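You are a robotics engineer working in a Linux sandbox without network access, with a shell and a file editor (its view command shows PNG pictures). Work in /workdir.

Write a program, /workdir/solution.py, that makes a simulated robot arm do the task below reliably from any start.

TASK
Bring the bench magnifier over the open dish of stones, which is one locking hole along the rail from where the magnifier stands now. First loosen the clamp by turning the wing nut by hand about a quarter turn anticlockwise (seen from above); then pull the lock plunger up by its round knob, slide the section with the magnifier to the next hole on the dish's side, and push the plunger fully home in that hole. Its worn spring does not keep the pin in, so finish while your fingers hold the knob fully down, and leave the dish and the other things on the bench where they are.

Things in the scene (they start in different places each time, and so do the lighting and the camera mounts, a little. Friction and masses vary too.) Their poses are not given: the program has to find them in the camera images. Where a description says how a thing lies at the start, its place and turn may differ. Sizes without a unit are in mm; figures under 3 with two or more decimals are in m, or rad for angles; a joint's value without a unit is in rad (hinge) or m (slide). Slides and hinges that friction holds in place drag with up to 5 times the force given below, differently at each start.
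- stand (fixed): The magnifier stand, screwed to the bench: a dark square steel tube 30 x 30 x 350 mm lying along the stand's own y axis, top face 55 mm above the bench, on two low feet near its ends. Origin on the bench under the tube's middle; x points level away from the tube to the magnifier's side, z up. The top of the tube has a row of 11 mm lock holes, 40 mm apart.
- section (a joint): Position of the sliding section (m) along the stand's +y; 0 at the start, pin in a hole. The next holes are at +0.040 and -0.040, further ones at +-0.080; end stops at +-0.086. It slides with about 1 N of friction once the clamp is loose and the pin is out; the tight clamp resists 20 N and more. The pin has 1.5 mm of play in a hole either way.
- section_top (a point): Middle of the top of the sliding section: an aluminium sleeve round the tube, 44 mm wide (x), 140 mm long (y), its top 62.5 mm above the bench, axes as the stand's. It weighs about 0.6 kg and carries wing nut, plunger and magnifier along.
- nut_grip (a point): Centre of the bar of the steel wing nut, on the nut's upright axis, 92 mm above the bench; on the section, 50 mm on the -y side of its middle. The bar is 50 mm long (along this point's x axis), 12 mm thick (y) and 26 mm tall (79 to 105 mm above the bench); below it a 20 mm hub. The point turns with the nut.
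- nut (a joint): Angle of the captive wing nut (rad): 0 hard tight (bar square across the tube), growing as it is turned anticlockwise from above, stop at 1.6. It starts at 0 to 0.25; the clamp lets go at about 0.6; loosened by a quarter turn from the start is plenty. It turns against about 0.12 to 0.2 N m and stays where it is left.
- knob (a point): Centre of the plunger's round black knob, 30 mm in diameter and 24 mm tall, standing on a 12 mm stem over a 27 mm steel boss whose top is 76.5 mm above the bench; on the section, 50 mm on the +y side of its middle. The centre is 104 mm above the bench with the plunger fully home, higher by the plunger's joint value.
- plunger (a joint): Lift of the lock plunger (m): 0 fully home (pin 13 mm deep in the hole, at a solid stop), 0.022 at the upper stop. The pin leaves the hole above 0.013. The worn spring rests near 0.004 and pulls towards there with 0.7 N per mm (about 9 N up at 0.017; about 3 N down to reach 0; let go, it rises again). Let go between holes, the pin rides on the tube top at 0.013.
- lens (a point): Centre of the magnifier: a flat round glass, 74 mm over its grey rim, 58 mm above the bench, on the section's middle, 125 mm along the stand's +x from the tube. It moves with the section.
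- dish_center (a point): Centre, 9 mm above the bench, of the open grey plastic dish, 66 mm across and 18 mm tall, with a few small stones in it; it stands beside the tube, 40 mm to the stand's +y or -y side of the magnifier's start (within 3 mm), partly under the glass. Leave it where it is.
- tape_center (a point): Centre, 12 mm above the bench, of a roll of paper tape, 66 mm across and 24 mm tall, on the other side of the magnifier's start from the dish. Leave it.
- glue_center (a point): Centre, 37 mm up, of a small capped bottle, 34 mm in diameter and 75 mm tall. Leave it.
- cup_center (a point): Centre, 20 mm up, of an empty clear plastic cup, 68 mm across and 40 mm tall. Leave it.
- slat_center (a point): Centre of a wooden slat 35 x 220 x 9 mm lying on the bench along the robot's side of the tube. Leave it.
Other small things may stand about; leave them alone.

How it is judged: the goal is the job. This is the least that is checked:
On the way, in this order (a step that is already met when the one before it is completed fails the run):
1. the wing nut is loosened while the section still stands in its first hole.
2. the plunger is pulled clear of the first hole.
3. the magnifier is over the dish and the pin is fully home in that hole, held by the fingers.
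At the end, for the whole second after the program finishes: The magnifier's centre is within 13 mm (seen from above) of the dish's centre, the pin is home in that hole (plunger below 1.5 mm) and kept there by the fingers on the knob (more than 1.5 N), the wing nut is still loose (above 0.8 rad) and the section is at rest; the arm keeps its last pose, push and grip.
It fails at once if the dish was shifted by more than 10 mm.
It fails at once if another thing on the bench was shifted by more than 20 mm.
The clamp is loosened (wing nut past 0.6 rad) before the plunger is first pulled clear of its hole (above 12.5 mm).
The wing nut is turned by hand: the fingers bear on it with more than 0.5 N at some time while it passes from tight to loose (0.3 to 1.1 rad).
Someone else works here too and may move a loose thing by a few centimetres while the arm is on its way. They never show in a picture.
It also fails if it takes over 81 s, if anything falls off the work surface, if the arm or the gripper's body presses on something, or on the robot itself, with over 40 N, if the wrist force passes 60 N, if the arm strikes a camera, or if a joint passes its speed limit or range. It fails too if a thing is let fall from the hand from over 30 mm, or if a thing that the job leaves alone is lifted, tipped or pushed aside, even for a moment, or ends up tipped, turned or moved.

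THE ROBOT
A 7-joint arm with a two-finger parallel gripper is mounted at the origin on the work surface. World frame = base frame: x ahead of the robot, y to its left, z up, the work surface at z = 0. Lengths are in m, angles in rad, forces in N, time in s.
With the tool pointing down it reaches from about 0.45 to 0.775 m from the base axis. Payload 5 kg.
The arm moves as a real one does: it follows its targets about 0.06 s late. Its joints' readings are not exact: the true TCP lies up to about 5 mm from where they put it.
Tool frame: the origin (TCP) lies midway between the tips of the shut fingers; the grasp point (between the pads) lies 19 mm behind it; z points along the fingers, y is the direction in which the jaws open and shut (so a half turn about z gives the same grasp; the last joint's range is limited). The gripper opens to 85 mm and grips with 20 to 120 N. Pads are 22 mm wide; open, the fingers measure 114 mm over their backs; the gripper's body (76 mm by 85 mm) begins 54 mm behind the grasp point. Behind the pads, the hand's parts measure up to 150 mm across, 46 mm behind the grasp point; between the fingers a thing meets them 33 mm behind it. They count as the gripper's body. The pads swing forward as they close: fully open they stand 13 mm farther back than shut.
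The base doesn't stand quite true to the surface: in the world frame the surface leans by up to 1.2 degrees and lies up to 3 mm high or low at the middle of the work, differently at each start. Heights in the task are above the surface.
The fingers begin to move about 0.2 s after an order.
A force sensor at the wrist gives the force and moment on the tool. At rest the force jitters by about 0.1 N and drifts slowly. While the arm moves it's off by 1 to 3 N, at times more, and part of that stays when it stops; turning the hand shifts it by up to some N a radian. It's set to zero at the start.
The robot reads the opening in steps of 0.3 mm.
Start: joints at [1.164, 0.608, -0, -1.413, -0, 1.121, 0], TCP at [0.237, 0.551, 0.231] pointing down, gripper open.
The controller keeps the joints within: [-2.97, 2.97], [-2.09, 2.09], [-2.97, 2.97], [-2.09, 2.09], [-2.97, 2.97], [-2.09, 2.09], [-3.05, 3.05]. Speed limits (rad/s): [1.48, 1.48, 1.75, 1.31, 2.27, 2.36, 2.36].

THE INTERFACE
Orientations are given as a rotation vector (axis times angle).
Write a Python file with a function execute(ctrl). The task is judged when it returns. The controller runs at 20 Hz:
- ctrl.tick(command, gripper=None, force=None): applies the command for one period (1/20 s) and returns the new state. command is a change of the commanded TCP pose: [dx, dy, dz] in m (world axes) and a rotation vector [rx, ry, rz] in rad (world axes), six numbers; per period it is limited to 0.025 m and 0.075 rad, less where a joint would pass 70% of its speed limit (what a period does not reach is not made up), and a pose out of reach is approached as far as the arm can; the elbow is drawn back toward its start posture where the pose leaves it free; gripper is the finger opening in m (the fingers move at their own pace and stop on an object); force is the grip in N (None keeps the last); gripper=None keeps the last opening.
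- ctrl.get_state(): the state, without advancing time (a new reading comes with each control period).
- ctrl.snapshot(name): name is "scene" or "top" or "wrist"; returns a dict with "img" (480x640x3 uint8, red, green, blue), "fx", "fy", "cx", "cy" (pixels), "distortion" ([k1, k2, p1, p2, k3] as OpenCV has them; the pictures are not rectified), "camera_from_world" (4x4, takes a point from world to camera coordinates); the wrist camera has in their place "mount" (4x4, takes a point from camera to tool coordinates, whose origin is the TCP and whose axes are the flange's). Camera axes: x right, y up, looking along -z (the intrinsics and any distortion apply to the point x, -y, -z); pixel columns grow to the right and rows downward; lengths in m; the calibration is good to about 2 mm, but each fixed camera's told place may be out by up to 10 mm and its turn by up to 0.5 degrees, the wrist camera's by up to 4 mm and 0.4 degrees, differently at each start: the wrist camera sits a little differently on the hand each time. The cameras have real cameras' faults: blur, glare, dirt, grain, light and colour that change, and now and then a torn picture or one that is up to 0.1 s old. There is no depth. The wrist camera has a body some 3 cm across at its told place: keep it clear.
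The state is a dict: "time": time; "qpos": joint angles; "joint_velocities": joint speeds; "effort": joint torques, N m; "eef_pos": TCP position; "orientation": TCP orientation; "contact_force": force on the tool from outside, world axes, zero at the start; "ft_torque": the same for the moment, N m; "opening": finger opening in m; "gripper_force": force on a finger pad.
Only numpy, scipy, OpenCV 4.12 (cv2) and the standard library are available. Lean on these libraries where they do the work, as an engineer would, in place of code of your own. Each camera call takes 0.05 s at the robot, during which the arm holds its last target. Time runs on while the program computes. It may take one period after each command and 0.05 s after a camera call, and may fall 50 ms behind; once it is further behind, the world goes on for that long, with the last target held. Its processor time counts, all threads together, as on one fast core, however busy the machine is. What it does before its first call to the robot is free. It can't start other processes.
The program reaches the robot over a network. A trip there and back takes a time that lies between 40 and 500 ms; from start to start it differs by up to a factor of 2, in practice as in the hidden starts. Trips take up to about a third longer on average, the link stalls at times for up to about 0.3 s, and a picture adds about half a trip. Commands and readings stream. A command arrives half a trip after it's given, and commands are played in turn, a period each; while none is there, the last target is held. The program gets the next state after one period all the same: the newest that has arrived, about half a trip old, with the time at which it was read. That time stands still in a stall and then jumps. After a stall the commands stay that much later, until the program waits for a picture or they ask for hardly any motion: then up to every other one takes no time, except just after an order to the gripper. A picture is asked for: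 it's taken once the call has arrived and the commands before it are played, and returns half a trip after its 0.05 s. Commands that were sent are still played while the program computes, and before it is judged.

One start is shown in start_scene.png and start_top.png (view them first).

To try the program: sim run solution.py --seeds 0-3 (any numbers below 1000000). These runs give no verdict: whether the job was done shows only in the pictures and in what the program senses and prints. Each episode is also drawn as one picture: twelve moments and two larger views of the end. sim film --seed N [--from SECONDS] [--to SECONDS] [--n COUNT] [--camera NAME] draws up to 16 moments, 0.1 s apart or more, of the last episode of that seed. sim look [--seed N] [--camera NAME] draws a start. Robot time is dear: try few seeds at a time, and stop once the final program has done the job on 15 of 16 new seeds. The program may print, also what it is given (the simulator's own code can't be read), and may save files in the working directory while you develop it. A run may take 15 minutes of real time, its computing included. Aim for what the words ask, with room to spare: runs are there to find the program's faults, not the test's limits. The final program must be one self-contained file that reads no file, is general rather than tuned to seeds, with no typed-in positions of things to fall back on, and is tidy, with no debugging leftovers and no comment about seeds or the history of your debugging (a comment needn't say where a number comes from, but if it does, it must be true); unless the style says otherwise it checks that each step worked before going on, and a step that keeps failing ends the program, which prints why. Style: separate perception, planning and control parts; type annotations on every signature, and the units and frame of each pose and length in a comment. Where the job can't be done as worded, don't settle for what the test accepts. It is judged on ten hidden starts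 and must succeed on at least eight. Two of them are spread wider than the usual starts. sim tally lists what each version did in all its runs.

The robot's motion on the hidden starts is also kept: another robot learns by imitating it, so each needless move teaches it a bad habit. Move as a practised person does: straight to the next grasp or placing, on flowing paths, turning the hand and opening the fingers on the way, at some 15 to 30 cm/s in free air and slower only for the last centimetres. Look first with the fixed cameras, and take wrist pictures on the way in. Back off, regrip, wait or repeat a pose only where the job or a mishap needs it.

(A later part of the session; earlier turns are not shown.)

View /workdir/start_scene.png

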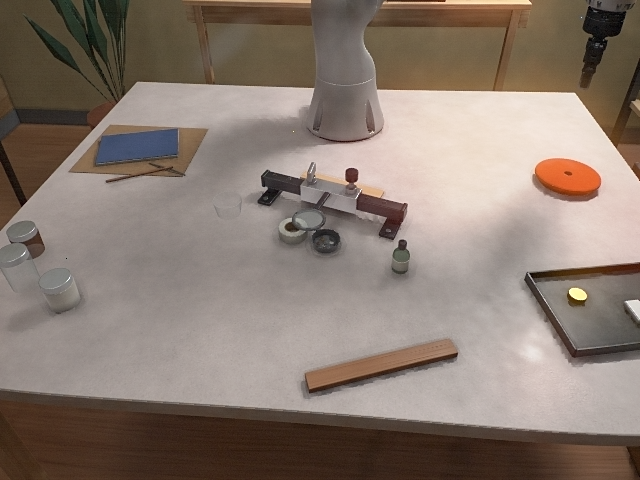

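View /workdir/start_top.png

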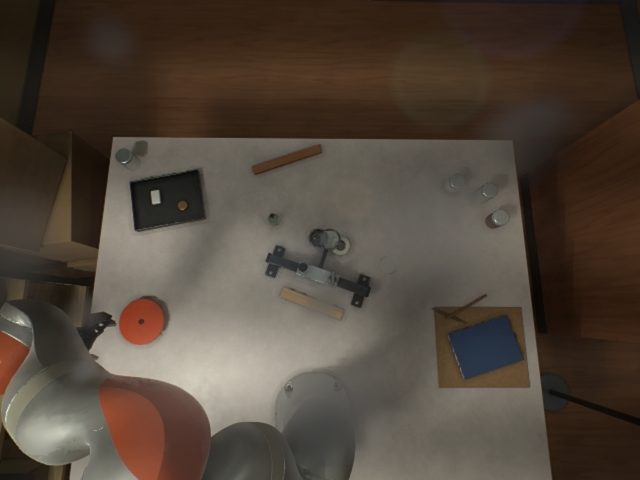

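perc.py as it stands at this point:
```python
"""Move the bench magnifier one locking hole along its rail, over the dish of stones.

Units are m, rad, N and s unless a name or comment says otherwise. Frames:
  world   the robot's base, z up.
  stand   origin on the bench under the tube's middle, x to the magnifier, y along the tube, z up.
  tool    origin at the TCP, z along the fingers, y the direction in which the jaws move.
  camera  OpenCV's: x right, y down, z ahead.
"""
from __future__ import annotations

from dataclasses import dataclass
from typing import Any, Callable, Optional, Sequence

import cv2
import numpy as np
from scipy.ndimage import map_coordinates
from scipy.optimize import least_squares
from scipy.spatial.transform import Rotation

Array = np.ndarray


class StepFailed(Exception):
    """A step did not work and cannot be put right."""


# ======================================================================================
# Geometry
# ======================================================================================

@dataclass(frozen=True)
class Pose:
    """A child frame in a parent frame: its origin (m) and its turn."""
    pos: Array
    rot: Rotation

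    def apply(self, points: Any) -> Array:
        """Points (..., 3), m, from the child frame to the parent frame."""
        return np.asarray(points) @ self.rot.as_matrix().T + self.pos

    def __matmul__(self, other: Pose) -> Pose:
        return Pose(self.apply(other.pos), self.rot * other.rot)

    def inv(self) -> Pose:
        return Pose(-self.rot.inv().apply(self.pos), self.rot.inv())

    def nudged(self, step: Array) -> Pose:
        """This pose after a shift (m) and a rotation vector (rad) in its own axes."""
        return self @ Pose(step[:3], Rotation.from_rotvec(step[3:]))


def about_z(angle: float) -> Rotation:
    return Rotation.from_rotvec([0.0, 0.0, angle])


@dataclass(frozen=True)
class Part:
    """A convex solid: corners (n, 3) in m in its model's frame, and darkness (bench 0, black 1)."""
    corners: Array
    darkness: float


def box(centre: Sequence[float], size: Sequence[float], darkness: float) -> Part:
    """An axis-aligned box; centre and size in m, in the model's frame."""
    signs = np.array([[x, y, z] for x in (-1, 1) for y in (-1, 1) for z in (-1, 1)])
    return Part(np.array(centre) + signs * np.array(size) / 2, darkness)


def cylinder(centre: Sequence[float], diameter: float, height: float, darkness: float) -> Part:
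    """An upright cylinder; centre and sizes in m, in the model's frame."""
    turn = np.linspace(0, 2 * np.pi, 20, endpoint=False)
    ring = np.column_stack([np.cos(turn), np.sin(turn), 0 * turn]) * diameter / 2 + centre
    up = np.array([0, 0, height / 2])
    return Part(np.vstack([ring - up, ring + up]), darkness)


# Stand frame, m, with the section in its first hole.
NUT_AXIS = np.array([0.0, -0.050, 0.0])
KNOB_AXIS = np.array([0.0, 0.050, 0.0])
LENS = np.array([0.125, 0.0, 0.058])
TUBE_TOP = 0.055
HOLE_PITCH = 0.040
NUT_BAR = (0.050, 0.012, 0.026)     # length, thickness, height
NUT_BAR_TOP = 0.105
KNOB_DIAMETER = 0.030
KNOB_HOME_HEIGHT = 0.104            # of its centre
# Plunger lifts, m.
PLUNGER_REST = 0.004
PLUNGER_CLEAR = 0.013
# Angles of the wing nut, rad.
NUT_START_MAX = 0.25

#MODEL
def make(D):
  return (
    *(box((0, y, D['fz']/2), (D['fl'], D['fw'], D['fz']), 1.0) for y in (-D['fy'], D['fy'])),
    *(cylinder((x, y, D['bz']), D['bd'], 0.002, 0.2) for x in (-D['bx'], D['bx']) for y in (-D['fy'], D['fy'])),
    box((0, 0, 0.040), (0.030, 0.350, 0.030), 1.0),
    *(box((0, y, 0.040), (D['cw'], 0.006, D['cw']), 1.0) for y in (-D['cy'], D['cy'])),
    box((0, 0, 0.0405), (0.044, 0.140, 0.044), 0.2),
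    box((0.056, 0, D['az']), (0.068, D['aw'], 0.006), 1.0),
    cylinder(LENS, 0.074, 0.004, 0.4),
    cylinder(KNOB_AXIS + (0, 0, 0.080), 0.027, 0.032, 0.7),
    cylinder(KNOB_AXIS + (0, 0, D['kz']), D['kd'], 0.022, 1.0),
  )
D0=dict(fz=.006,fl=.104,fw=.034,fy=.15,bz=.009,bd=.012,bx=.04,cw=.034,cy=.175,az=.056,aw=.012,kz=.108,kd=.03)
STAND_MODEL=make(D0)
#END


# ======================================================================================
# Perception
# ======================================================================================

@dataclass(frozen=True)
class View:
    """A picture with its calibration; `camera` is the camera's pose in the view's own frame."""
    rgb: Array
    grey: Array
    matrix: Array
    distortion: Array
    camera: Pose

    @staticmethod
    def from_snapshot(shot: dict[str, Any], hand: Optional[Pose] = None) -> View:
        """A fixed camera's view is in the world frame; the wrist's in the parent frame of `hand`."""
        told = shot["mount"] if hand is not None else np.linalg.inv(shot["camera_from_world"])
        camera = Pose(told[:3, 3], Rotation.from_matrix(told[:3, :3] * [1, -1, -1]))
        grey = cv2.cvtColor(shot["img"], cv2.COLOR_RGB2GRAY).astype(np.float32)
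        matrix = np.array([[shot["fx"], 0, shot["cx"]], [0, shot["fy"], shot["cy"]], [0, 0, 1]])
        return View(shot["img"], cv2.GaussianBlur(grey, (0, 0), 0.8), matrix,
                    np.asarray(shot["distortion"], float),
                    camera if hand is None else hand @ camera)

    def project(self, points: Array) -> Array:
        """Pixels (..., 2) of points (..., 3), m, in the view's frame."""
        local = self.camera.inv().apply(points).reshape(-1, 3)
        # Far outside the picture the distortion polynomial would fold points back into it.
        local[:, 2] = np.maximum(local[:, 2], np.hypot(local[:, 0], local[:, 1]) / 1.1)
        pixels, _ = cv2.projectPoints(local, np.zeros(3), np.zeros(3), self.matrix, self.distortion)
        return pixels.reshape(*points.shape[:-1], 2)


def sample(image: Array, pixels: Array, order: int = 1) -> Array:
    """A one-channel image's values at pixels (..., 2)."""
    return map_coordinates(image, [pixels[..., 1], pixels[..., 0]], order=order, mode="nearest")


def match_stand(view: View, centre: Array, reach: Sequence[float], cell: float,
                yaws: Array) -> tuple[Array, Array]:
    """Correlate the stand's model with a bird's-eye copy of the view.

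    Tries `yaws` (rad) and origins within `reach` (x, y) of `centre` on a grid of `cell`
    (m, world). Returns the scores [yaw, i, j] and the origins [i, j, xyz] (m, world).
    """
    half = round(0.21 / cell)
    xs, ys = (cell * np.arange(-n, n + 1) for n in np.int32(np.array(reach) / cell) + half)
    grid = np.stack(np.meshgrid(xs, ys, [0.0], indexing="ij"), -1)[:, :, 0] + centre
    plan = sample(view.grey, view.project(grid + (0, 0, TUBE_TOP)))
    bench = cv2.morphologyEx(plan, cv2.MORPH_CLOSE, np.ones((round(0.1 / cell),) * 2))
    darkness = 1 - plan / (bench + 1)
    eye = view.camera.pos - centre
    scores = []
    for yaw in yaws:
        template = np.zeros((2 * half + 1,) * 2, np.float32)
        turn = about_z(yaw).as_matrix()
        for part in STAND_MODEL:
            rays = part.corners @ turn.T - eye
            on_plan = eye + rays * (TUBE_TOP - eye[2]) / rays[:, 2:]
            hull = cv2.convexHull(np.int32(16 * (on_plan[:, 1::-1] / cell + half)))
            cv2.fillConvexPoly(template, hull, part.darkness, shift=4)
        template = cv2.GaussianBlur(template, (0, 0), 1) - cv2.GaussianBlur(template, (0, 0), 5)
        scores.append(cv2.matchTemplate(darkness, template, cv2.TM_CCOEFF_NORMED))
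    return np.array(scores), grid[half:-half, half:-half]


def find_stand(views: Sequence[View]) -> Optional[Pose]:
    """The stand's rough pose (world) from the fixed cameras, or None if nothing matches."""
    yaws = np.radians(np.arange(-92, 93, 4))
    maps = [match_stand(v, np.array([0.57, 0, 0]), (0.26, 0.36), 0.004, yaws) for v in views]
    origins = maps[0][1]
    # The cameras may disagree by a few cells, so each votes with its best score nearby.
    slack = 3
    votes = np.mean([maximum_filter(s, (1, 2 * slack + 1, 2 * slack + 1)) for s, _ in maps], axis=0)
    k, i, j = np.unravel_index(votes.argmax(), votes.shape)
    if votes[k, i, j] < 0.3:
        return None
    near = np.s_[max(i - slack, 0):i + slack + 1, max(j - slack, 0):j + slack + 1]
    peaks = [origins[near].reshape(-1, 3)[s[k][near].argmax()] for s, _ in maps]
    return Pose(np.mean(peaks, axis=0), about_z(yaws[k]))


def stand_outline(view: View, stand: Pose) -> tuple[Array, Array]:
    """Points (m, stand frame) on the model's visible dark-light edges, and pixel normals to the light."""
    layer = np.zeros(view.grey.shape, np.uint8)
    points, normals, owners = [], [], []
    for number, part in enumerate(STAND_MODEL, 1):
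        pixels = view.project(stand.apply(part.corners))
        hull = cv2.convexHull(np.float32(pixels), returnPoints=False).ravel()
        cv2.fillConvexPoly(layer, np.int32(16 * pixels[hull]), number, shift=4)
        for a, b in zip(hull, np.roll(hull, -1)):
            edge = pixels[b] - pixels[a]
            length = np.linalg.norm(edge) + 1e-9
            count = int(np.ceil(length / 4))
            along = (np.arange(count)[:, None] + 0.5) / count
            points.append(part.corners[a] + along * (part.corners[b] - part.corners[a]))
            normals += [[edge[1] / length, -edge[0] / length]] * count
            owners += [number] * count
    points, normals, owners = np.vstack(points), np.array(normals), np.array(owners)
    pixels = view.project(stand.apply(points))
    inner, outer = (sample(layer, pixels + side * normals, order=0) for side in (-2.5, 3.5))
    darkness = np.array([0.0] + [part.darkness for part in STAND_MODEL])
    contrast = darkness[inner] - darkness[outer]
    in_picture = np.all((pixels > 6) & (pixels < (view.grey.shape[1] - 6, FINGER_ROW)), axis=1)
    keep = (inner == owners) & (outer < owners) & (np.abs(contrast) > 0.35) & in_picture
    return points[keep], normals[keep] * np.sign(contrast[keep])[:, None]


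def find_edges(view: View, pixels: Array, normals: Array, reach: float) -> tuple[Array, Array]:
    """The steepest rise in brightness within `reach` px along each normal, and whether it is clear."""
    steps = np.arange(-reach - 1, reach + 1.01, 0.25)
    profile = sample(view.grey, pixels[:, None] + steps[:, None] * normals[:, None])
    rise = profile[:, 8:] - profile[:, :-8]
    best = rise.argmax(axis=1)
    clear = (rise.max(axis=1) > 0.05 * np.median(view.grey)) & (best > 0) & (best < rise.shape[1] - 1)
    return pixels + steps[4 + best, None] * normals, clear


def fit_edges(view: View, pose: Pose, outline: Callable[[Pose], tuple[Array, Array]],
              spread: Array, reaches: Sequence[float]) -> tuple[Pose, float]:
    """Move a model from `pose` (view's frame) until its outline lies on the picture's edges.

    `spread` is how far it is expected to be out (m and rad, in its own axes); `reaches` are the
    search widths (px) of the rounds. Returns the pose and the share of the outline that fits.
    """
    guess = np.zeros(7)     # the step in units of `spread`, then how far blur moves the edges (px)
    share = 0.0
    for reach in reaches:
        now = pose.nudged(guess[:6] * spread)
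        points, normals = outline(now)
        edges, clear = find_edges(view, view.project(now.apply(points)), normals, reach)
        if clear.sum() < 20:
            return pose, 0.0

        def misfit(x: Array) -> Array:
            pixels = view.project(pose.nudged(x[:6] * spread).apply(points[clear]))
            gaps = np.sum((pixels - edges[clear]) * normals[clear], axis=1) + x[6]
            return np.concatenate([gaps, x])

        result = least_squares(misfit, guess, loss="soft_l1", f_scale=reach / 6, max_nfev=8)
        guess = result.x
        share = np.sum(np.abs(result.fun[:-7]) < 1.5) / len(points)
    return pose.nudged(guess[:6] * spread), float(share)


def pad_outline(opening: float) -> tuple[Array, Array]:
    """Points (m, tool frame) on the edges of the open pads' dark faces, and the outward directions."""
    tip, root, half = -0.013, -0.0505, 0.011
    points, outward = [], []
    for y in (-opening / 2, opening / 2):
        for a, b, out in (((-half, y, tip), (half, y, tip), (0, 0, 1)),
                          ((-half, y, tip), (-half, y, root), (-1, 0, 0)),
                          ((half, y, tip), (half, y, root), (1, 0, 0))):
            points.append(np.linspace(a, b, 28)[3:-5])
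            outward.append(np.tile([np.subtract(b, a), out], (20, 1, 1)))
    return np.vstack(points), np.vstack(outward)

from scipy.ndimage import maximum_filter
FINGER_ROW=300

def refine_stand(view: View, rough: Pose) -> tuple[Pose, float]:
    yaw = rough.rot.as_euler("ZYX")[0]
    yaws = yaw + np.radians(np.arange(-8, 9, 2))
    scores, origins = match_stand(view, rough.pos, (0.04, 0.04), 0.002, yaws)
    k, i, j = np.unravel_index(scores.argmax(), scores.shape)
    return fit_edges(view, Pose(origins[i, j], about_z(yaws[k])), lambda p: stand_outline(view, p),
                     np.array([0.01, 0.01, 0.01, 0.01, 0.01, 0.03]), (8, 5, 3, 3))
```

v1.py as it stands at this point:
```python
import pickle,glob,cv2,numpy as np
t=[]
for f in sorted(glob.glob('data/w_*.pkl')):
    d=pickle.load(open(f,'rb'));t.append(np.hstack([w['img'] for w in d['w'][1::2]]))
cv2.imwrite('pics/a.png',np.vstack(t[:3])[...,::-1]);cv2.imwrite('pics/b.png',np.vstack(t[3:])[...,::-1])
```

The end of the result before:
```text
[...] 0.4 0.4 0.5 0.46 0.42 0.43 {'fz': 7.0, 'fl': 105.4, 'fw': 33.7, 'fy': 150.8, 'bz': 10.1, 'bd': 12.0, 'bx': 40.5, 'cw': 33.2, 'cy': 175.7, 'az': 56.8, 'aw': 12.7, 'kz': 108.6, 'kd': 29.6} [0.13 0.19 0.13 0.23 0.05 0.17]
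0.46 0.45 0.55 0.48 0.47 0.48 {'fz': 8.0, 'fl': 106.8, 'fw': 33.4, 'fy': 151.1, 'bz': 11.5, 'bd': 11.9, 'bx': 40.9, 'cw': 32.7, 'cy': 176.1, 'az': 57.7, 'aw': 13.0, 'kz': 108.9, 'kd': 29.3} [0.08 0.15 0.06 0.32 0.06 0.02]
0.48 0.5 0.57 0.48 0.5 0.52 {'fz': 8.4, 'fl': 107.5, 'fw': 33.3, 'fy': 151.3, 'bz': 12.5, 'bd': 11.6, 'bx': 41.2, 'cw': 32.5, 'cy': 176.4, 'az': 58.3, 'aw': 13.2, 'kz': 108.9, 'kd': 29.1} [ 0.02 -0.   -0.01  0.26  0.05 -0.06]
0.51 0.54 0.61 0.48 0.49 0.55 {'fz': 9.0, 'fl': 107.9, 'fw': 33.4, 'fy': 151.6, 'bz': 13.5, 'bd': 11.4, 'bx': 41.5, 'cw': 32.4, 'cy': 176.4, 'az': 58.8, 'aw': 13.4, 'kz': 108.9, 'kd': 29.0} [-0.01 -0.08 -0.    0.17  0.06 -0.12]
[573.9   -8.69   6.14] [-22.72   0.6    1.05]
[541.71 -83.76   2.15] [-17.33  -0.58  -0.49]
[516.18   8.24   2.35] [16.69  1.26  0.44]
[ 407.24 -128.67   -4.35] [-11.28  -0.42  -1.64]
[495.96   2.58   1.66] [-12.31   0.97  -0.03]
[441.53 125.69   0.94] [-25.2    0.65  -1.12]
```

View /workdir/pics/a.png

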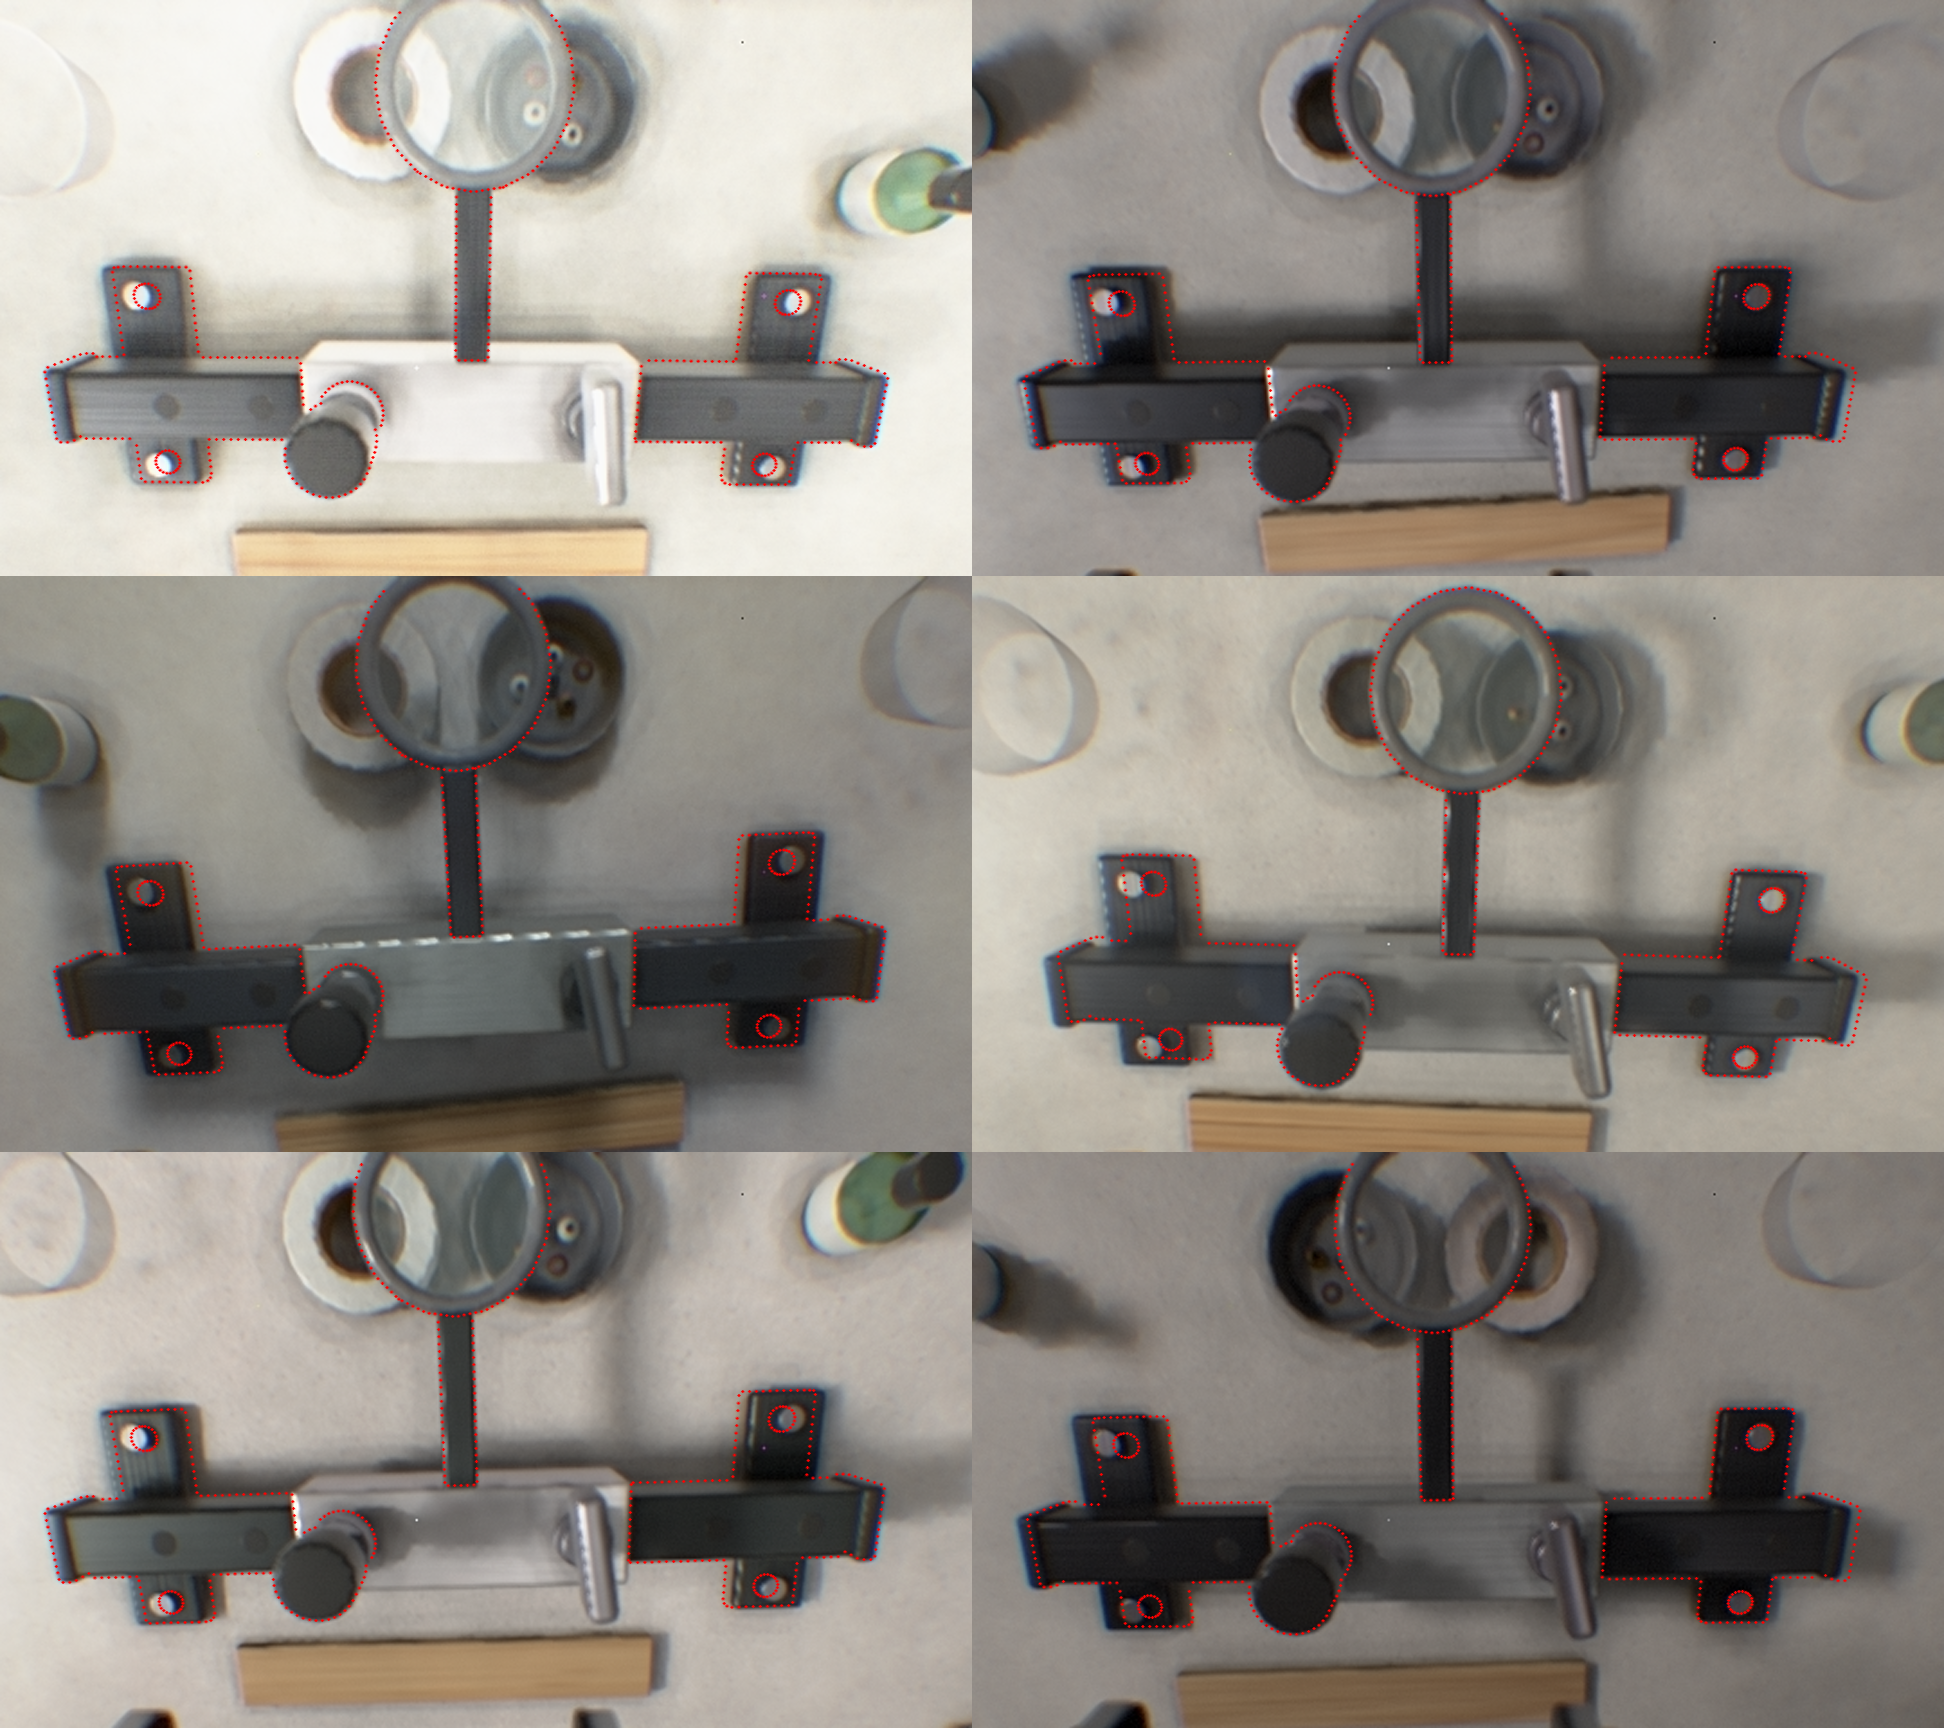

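```bash
cd /workdir; sed -i 's/^D0=.*/D0=dict(fz=.008,fl=.11,fw=.034,fy=.156,bz=.011,bd=.012,bx=.042,cw=.033,cy=.176,az=.058,aw=.013,kz=.108,kd=.03)/' perc.py; sed -i 's/\[2000\]/[500]/; s/range(4):/range(6):/' t2.py; python3 t2.py
```

View /workdir/pics/a.png

```text
[574. -10.   0.] 0.4423516409999999
   [573.65  -8.73   6.67] [-22.8    1.12   1.16] 0.735632183908046 0.25515399500000013
   [573.38  -8.36   6.71] [-22.73   1.04   1.16] 0.7394636015325671 0.3412107120000001
[550. -86.   0.] 0.43210949199999993
   [542.21 -81.92   1.18] [-17.84  -0.37   1.04] 0.6557692307692308 0.2204868099999997
   [541.88 -81.46   1.28] [-17.73  -0.43   0.98] 0.6486486486486487 0.2135344859999999
[524.  12.   0.] 0.3187908369999999
   [516.26   7.81   2.7 ] [16.64  1.42  0.47] 0.8670520231213873 0.308829421
   [516.01   8.24   2.7 ] [16.69  1.4   0.47] 0.8692307692307693 0.3122646250000001
[ 424. -120.    0.] 0.4581358929999997
   [ 407.3  -126.04   -1.35] [-11.67   0.52   0.86] 0.7332089552238806 0.37158303400000037
   [ 407.15 -125.5    -1.31] [-11.61   0.5    0.83] 0.7355679702048417 0.356880522
[488.   0.   0.] 0.42395962099999984
   [495.99   2.35   2.17] [-12.5    1.09   0.1 ] 0.723196881091618 0.36717816400000025
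   [495.77   2.81   2.21] [-12.43   1.11   0.06] 0.7348927875243665 0.28782857800000006
[442. 124.   0.] 0.30509612799999974
   [442.59 127.74   1.9 ] [-25.69   1.11   0.99] 0.8003875968992248 0.23986697800000023
   [442.51 128.05   1.92] [-25.59   1.02   0.98] 0.8108108108108109 0.31777292599999996
0.74 0.65 0.87 0.73 0.73 0.81 {'fz': 9.2, 'fl': 109.2, 'fw': 33.8, 'fy': 155.8, 'bz': 13.5, 'bd': 11.5, 'bx': 42.1, 'cw': 32.4, 'cy': 176.4, 'az': 62.0, 'aw': 13.3, 'kz': 108.6, 'kd': 29.4} [-0.09 -0.11 -0.07 -0.02  0.02 -0.19]
0.74 0.69 0.88 0.76 0.74 0.82 {'fz': 9.7, 'fl': 109.1, 'fw': 33.7, 'fy': 155.7, 'bz': 14.0, 'bd': 11.4, 'bx': 42.1, 'cw': 32.3, 'cy': 176.6, 'az': 63.3, 'aw': 13.3, 'kz': 109.1, 'kd': 29.1} [-0.14 -0.09 -0.11 -0.03 -0.02 -0.23]
0.75 0.68 0.88 0.76 0.74 0.81 {'fz': 10.1, 'fl': 109.1, 'fw': 33.7, 'fy': 155.6, 'bz': 14.3, 'bd': 11.2, 'bx': 42.1, 'cw': 32.3, 'cy': 176.8, 'az': 63.6, 'aw': 13.4, 'kz': 108.9, 'kd': 29.1} [-0.17 -0.14 -0.14 -0.09 -0.09 -0.24]
0.75 0.69 0.88 0.76 0.74 0.8 {'fz': 10.4, 'fl': 109.0, 'fw': 33.7, 'fy': 155.6, 'bz': 14.5, 'bd': 11.2, 'bx': 42.1, 'cw': 32.2, 'cy': 176.9, 'az': 63.7, 'aw': 13.5, 'kz': 108.8, 'kd': 29.2} [-0.19 -0.13 -0.14 -0.09 -0.09 -0.25]
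0.74 0.68 0.88 0.76 0.73 0.8 {'fz': 10.5, 'fl': 109.0, 'fw': 33.6, 'fy': 155.6, 'bz': 14.5, 'bd': 11.2, 'bx': 42.1, 'cw': 32.2, 'cy': 177.0, 'az': 63.7, 'aw': 13.5, 'kz': 108.8, 'kd': 29.2} [-0.19 -0.13 -0.14 -0.09 -0.09 -0.25]
0.74 0.68 0.88 0.76 0.73 0.8 {'fz': 10.5, 'fl': 109.0, 'fw': 33.6, 'fy': 155.6, 'bz': 14.6, 'bd': 11.2, 'bx': 42.1, 'cw': 32.2, 'cy': 177.0, 'az': 63.7, 'aw': 13.5, 'kz': 108.7, 'kd': 29.3} [-0.19 -0.14 -0.15 -0.09 -0.1  -0.25]
[573.67  -8.4    5.59] [-22.72   0.57   1.13]
[542.21 -81.43   0.14] [-17.71  -0.9    0.95]
[516.34   8.34   1.64] [16.68  0.89  0.45]
[ 407.56 -125.43   -2.36] [-11.61  -0.02   0.78]
[495.89   2.76   1.08] [-12.42   0.75   0.01]
[442.81 127.98   0.78] [-25.58   0.49   0.93]
```

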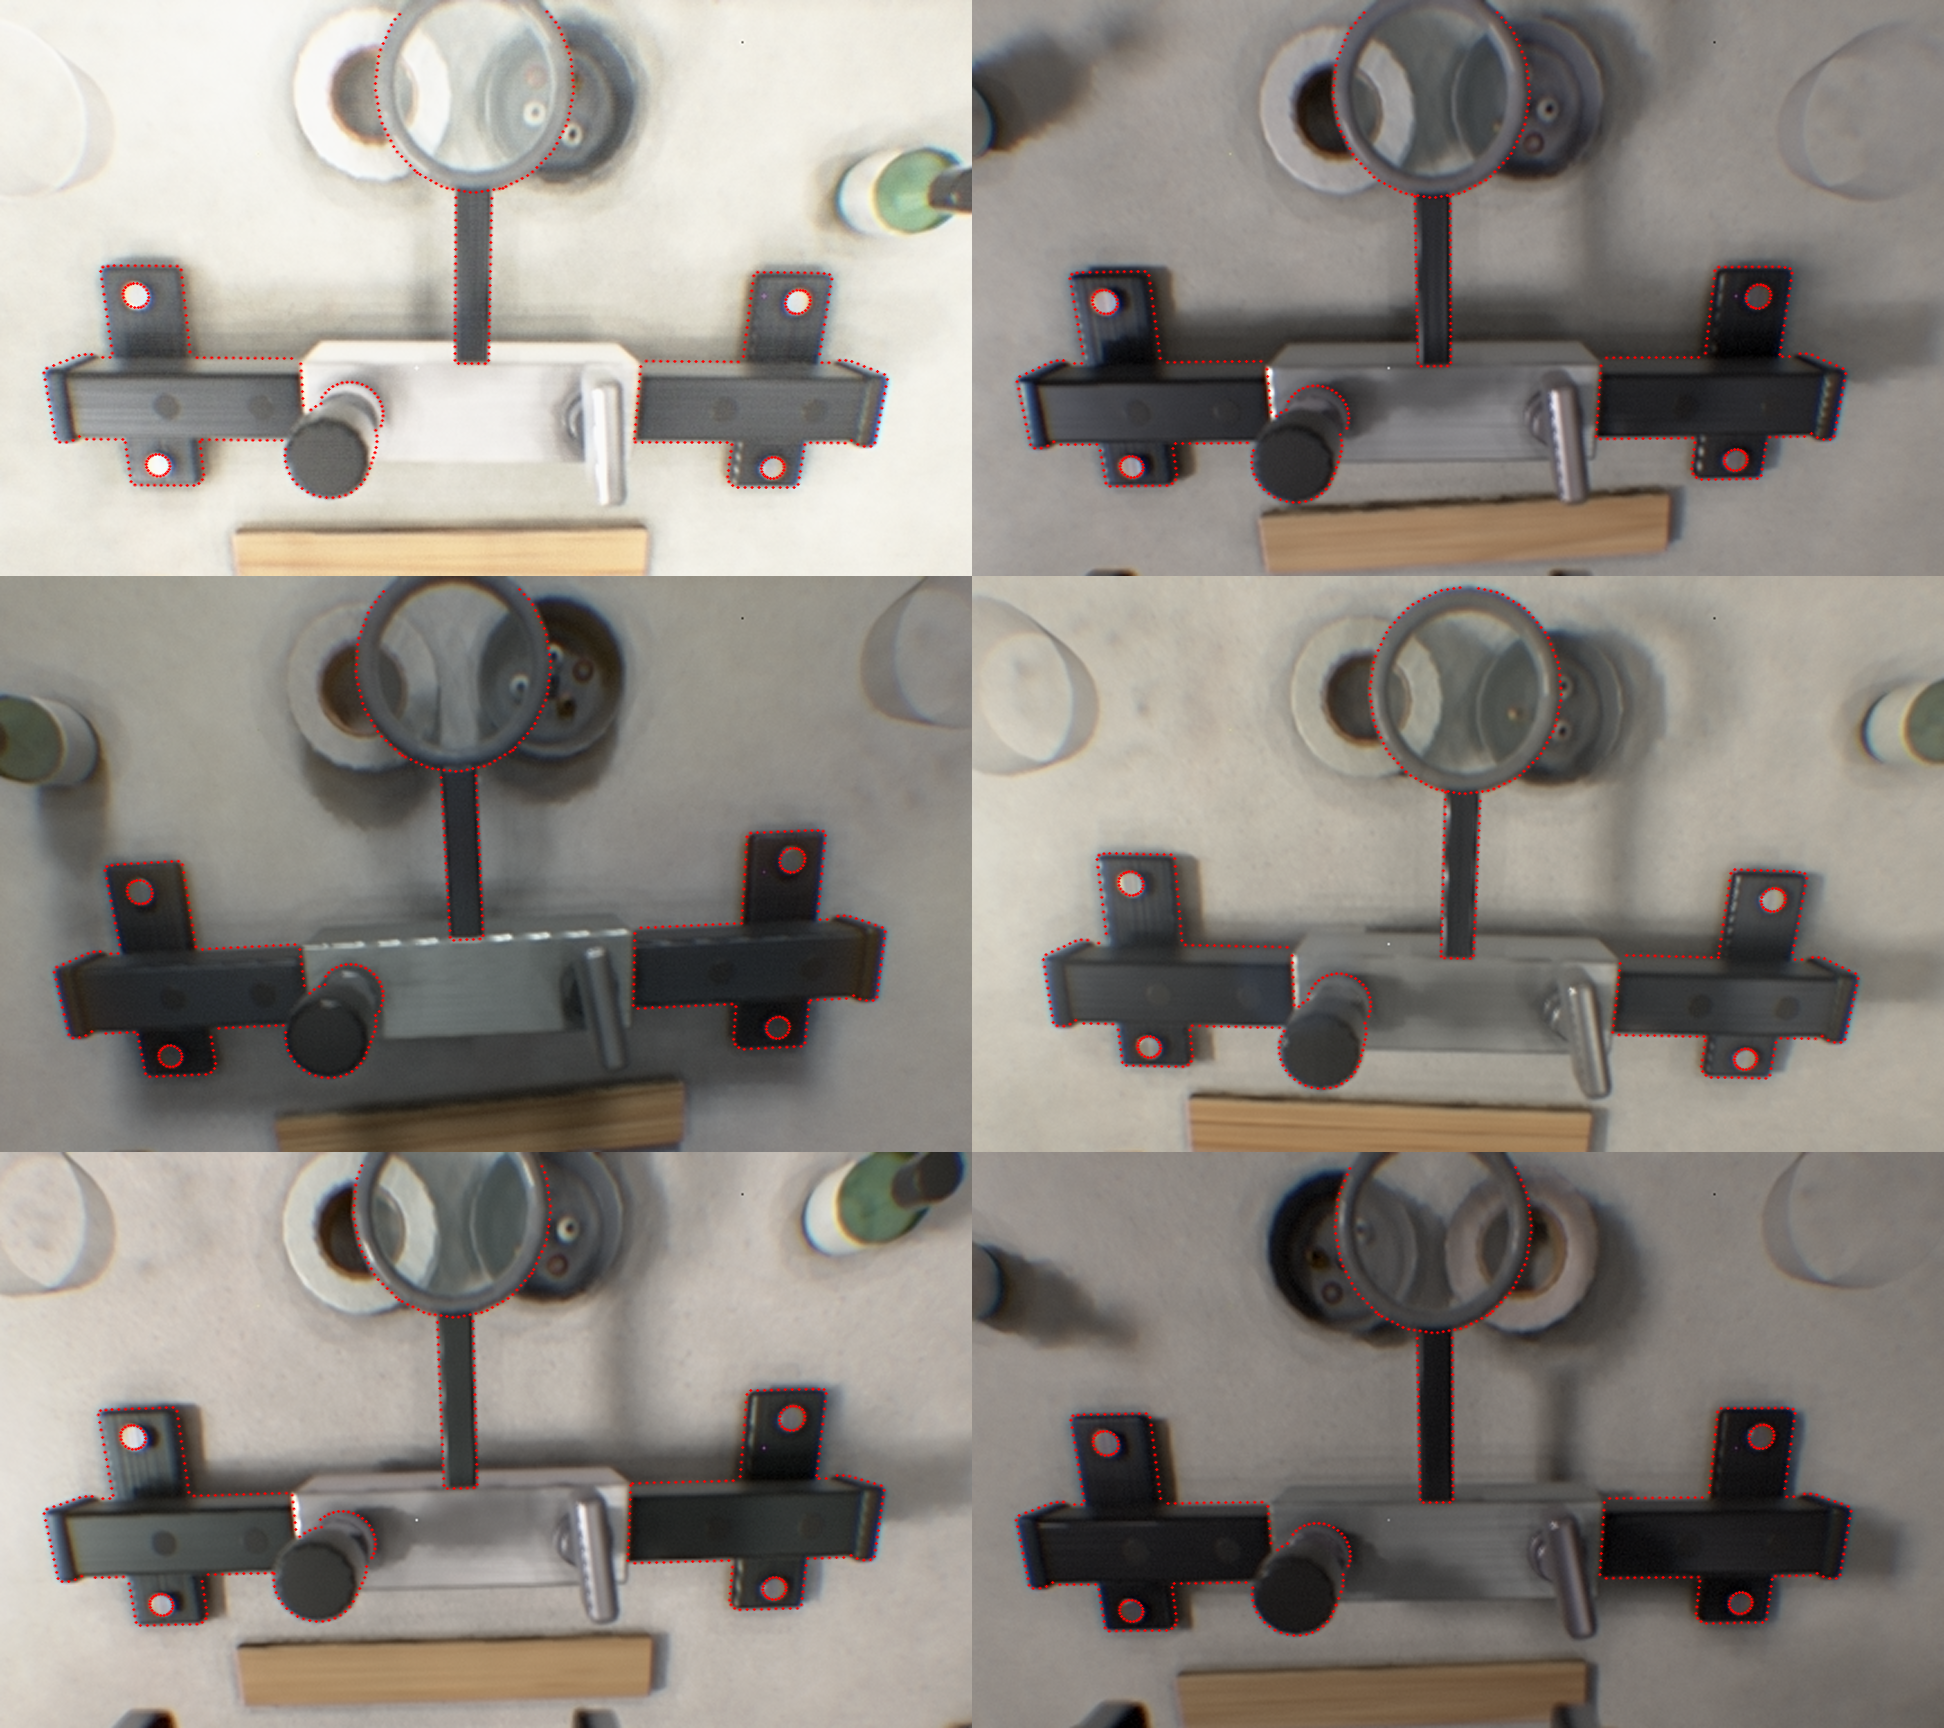

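```bash
cd /workdir; python3 - <<'E'
s=open('perc.py').read()
a=s.index('def pad_outline');b=s.index('from scipy.ndimage import maximum_filter')
s=s[:a]+'''def pad_outline(view: View, tool: Pose, opening: float) -> tuple[Array, Array]:
    """Points (m, tool frame) round the dark faces of the open pads, and outward pixel normals."""
    tip, root, half = -0.013, -0.045, 0.011
    points, normals = [], []
    for y in (-opening / 2, opening / 2):
        corners = np.array([(-half, y, root), (-half, y, tip), (half, y, tip), (half, y, root)])
        pixels = view.project(tool.apply(corners))
        for a in range(3):
            normal = (pixels[a + 1] - pixels[a])[::-1] * (1, -1)
            normal *= np.sign(normal @ (pixels[a] - pixels.mean(axis=0))) / np.linalg.norm(normal)
            points.append(np.linspace(corners[a], corners[a + 1], 26)[3:-3])
            normals += [normal] * 20
    return np.vstack(points), np.array(normals)

HERE=Pose(np.zeros(3),Rotation.identity())
def calibrate(shot,opening):
    view = View.from_snapshot(shot, HERE)
    return fit_edges(view, HERE, lambda p: pad_outline(view, p, opening), np.array([.003]*3+[.003]*3), (16, 8, 4, 3))
'''+s[b:]
s=s.replace("D0=dict(fz=.008,fl=.11,fw=.034,fy=.156,bz=.011,bd=.012,bx=.042,cw=.033,cy=.176,az=.058,aw=.013,kz=.108,kd=.03)","D0=dict(fz=.01,fl=.109,fw=.034,fy=.1556,bz=.014,bd=.0112,bx=.042,cw=.0325,cy=.177,az=.06,aw=.0135,kz=.108,kd=.03)")
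open('perc.py','w').write(s)
E
cat > t3.py <<'E'
from perc import *
import perc,glob,pickle,time,dataclasses
np.set_printoptions(precision=2,suppress=True,linewidth=200)
def hand(s): return Pose(s['eef_pos'],Rotation.from_rotvec(s['orientation']))
data=[]
for f in sorted(glob.glob('data/w_*.pkl')):
    d=pickle.load(open(f,'rb'))
    r=find_stand([View.from_snapshot(d[n]) for n in('top','scene')])
    w=d['w'][1];p,sh=refine_stand(View.from_snapshot(w,hand(w['state'])),r)
    data.append([d,p,HERE,p])
D=dict(D0);keys=list(D);N=13
for it in range(7):
    perc.STAND_MODEL=make(D);J=[];E=[];P=[]
    M=make(D);allc=np.vstack([m.corners for m in M]);own=np.concatenate([[i]*len(m.corners) for i,m in enumerate(M)])
    I,K=np.nonzero((own[:,None]==own[None])&(np.arange(len(own))[:,None]<np.arange(len(own))[None]));A=allc[I];B=allc[K]-A
    for n,(d,p,m,_) in enumerate(data):
      for w in d['w'][1::2]:
        v0=View.from_snapshot(w,hand(w['state']));mk=lambda m:dataclasses.replace(v0,camera=v0.camera@m);v=mk(m)
        pts,nr=stand_outline(v,p);px=v.project(p.apply(pts));e,c=find_edges(v,px,nr,[10,8,5,4,3,3,3][it])
        W=np.zeros((len(pts),len(allc)))
        for i,q in enumerate(pts):
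            u=np.clip(((q-A)*B).sum(1)/(B*B).sum(1),0,1);j=np.linalg.norm(A+u[:,None]*B-q,axis=1).argmin();W[i,I[j]]=1-u[j];W[i,K[j]]=u[j]
        j=np.zeros((len(pts),len(keys)+N*len(data)));o=len(keys)+N*n
        for a,k in enumerate(keys):
            c2=np.vstack([m.corners for m in make({**D,k:D[k]+1e-4})]);j[:,a]=((v.project(p.apply(W@c2))-px)*nr).sum(1)/1e-4
        for a in range(6):
            st=np.eye(6)[a]*1e-4
            j[:,o+a]=((v.project(p.nudged(st).apply(pts))-px)*nr).sum(1)/1e-4
            j[:,o+6+a]=((mk(m.nudged(st)).project(p.apply(pts))-px)*nr).sum(1)/1e-4
        j[:,o+12]=1000
        J.append(j[c]);E.append(((e-px)*nr).sum(1)[c])
      P+=[np.r_[np.zeros(6),-m.pos*1000,-m.rot.as_rotvec()*600,0]]
    J=np.vstack(J);E=np.concatenate(E);w=1/np.sqrt(1+(E/(2.5 if it<2 else .8))**2)
    pr=np.diag([1000 if it>1 else 1e5]*len(keys)+([1]*6+[1000]*3+[600]*3+[100])*len(data))
    x=np.linalg.lstsq(np.vstack([J*w[:,None],pr]),np.r_[E*w,np.zeros(len(keys)),np.concatenate(P)],rcond=None)[0]
    for a,k in enumerate(keys): D[k]+=x[a]
    for n,r in enumerate(data):
        o=len(keys)+N*n;r[1]=r[1].nudged(x[o:o+6]);r[2]=r[2].nudged(x[o+6:o+12])
    print({k:round(float(v)*1e3,1) for k,v in D.items()},np.median(abs(E)))
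for d,p,m,p0 in data:
    cam=View.from_snapshot(d['wrist'],HERE).camera
    ap=cam@m.inv()@cam.inv()
    c,sh=calibrate(d['wrist'],d['state']['opening'])
    print('BA tool seen at',ap.pos*1e3,m.rot.as_rotvec(True),'pads',c.pos*1e3,c.rot.as_rotvec(True),round(sh,2),[calibrate(w,.0855)[0].pos*1e3 for w in d['w'][:1]])
    w=d['w'][1];q,sh=refine_stand(View.from_snapshot(w,hand(w['state'])@c.inv()),p0)
    g=[0,0,.095];print('      BA',p.apply(g)*1e3,p.rot.as_euler('ZYX',True),' single-BA',(q.apply(g)-p.apply(g))*1e3,(p.rot.inv()*q.rot).as_rotvec(True),sh)
E
python3 t3.py
```

```text
{'fz': 10.0, 'fl': 109.0, 'fw': 34.0, 'fy': 155.6, 'bz': 14.0, 'bd': 11.2, 'bx': 42.0, 'cw': 32.5, 'cy': 177.0, 'az': 60.0, 'aw': 13.5, 'kz': 108.0, 'kd': 30.0} 1.249999998977922
{'fz': 10.0, 'fl': 109.0, 'fw': 34.0, 'fy': 155.6, 'bz': 14.0, 'bd': 11.2, 'bx': 42.0, 'cw': 32.5, 'cy': 177.0, 'az': 60.0, 'aw': 13.5, 'kz': 108.0, 'kd': 30.0} 0.7499999999964897
{'fz': 10.3, 'fl': 109.1, 'fw': 34.0, 'fy': 155.3, 'bz': 14.6, 'bd': 11.3, 'bx': 42.0, 'cw': 32.4, 'cy': 176.8, 'az': 59.4, 'aw': 13.3, 'kz': 108.2, 'kd': 29.4} 0.7499999992589044
{'fz': 10.3, 'fl': 109.1, 'fw': 34.1, 'fy': 155.2, 'bz': 14.7, 'bd': 11.4, 'bx': 42.0, 'cw': 32.4, 'cy': 176.7, 'az': 59.2, 'aw': 13.2, 'kz': 108.3, 'kd': 29.3} 0.499999999982123
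{'fz': 10.3, 'fl': 109.1, 'fw': 34.2, 'fy': 155.2, 'bz': 14.6, 'bd': 11.3, 'bx': 42.0, 'cw': 32.4, 'cy': 176.7, 'az': 59.1, 'aw': 13.3, 'kz': 108.3, 'kd': 29.2} 0.49999999994404487
{'fz': 10.2, 'fl': 109.1, 'fw': 34.2, 'fy': 155.3, 'bz': 14.6, 'bd': 11.3, 'bx': 42.0, 'cw': 32.4, 'cy': 176.7, 'az': 59.1, 'aw': 13.3, 'kz': 108.3, 'kd': 29.2} 0.49999999994402317
{'fz': 10.2, 'fl': 109.2, 'fw': 34.3, 'fy': 155.3, 'bz': 14.5, 'bd': 11.3, 'bx': 42.0, 'cw': 32.4, 'cy': 176.7, 'az': 59.1, 'aw': 13.3, 'kz': 108.3, 'kd': 29.2} 0.4999999999470591
BA tool seen at [-2.8   1.62 -0.45] [ 0.28  0.12 -0.08] pads [-1.94  2.32 -2.71] [ 0.66 -0.01  0.32] 0.97 [array([-1.88,  2.25, -3.  ])]
      BA [577.58 -10.44 100.76] [-22.58   0.23   1.  ]  single-BA [-1.49  0.09 -2.25] [-0.51  0.26  0.16] 0.7284894837476099
BA tool seen at [-0.48  0.63 -0.36] [ 0.24  0.09 -0.15] pads [ 0.32  1.07 -3.07] [ 0.97 -0.02  0.54] 0.94 [array([ 0.4 ,  1.04, -2.88])]
      BA [541.73 -82.51  95.72] [-17.51  -1.15   1.01]  single-BA [-1.89 -0.92 -3.17] [-1.04  0.19  0.34] 0.6737044145873321
BA tool seen at [-2.36 -1.98 -0.34] [ 0.19  0.16 -0.13] pads [-1.15 -1.52 -2.44] [ 0.06  0.03 -0.04] 0.94 [array([-1.43, -1.63, -2.  ])]
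      BA [521.39   6.51  97.08] [16.88  0.6   0.38]  single-BA [-2.    0.22 -2.39] [ 0.02  0.23 -0.24] 0.8807692307692307
BA tool seen at [-3.43  0.82 -0.26] [ 0.22 -0.12 -0.28] pads [-2.71  1.66 -0.92] [0.15 0.02 0.27] 0.95 [array([-2.72,  1.67, -0.89])]
      BA [ 411.67 -126.29   92.87] [-11.36  -0.18   1.06]  single-BA [-1.48  0.31 -0.61] [-0.41  0.1   0.02] 0.7541899441340782
BA tool seen at [-0.36  0.64 -0.25] [ 0.19  0.   -0.15] pads [0.51 0.96 1.94] [ 0.96 -0.02  0.48] 0.93 [array([0.51, 0.93, 1.96])]
      BA [498.13   3.17  96.41] [-12.22   0.46   0.  ]  single-BA [-1.57 -1.44  2.29] [-0.97  0.23  0.26] 0.7372549019607844
BA tool seen at [ 2.13  1.55 -0.02] [ 0.08 -0.2  -0.26] pads [2.99 2.   0.57] [0.39 0.02 0.44] 0.92 [array([2.81, 1.85, 1.  ])]
      BA [442.26 128.95  96.12] [-25.35   0.35   1.18]  single-BA [-1.51 -0.4   0.78] [-0.63  0.06  0.19] 0.8003913894324853
```

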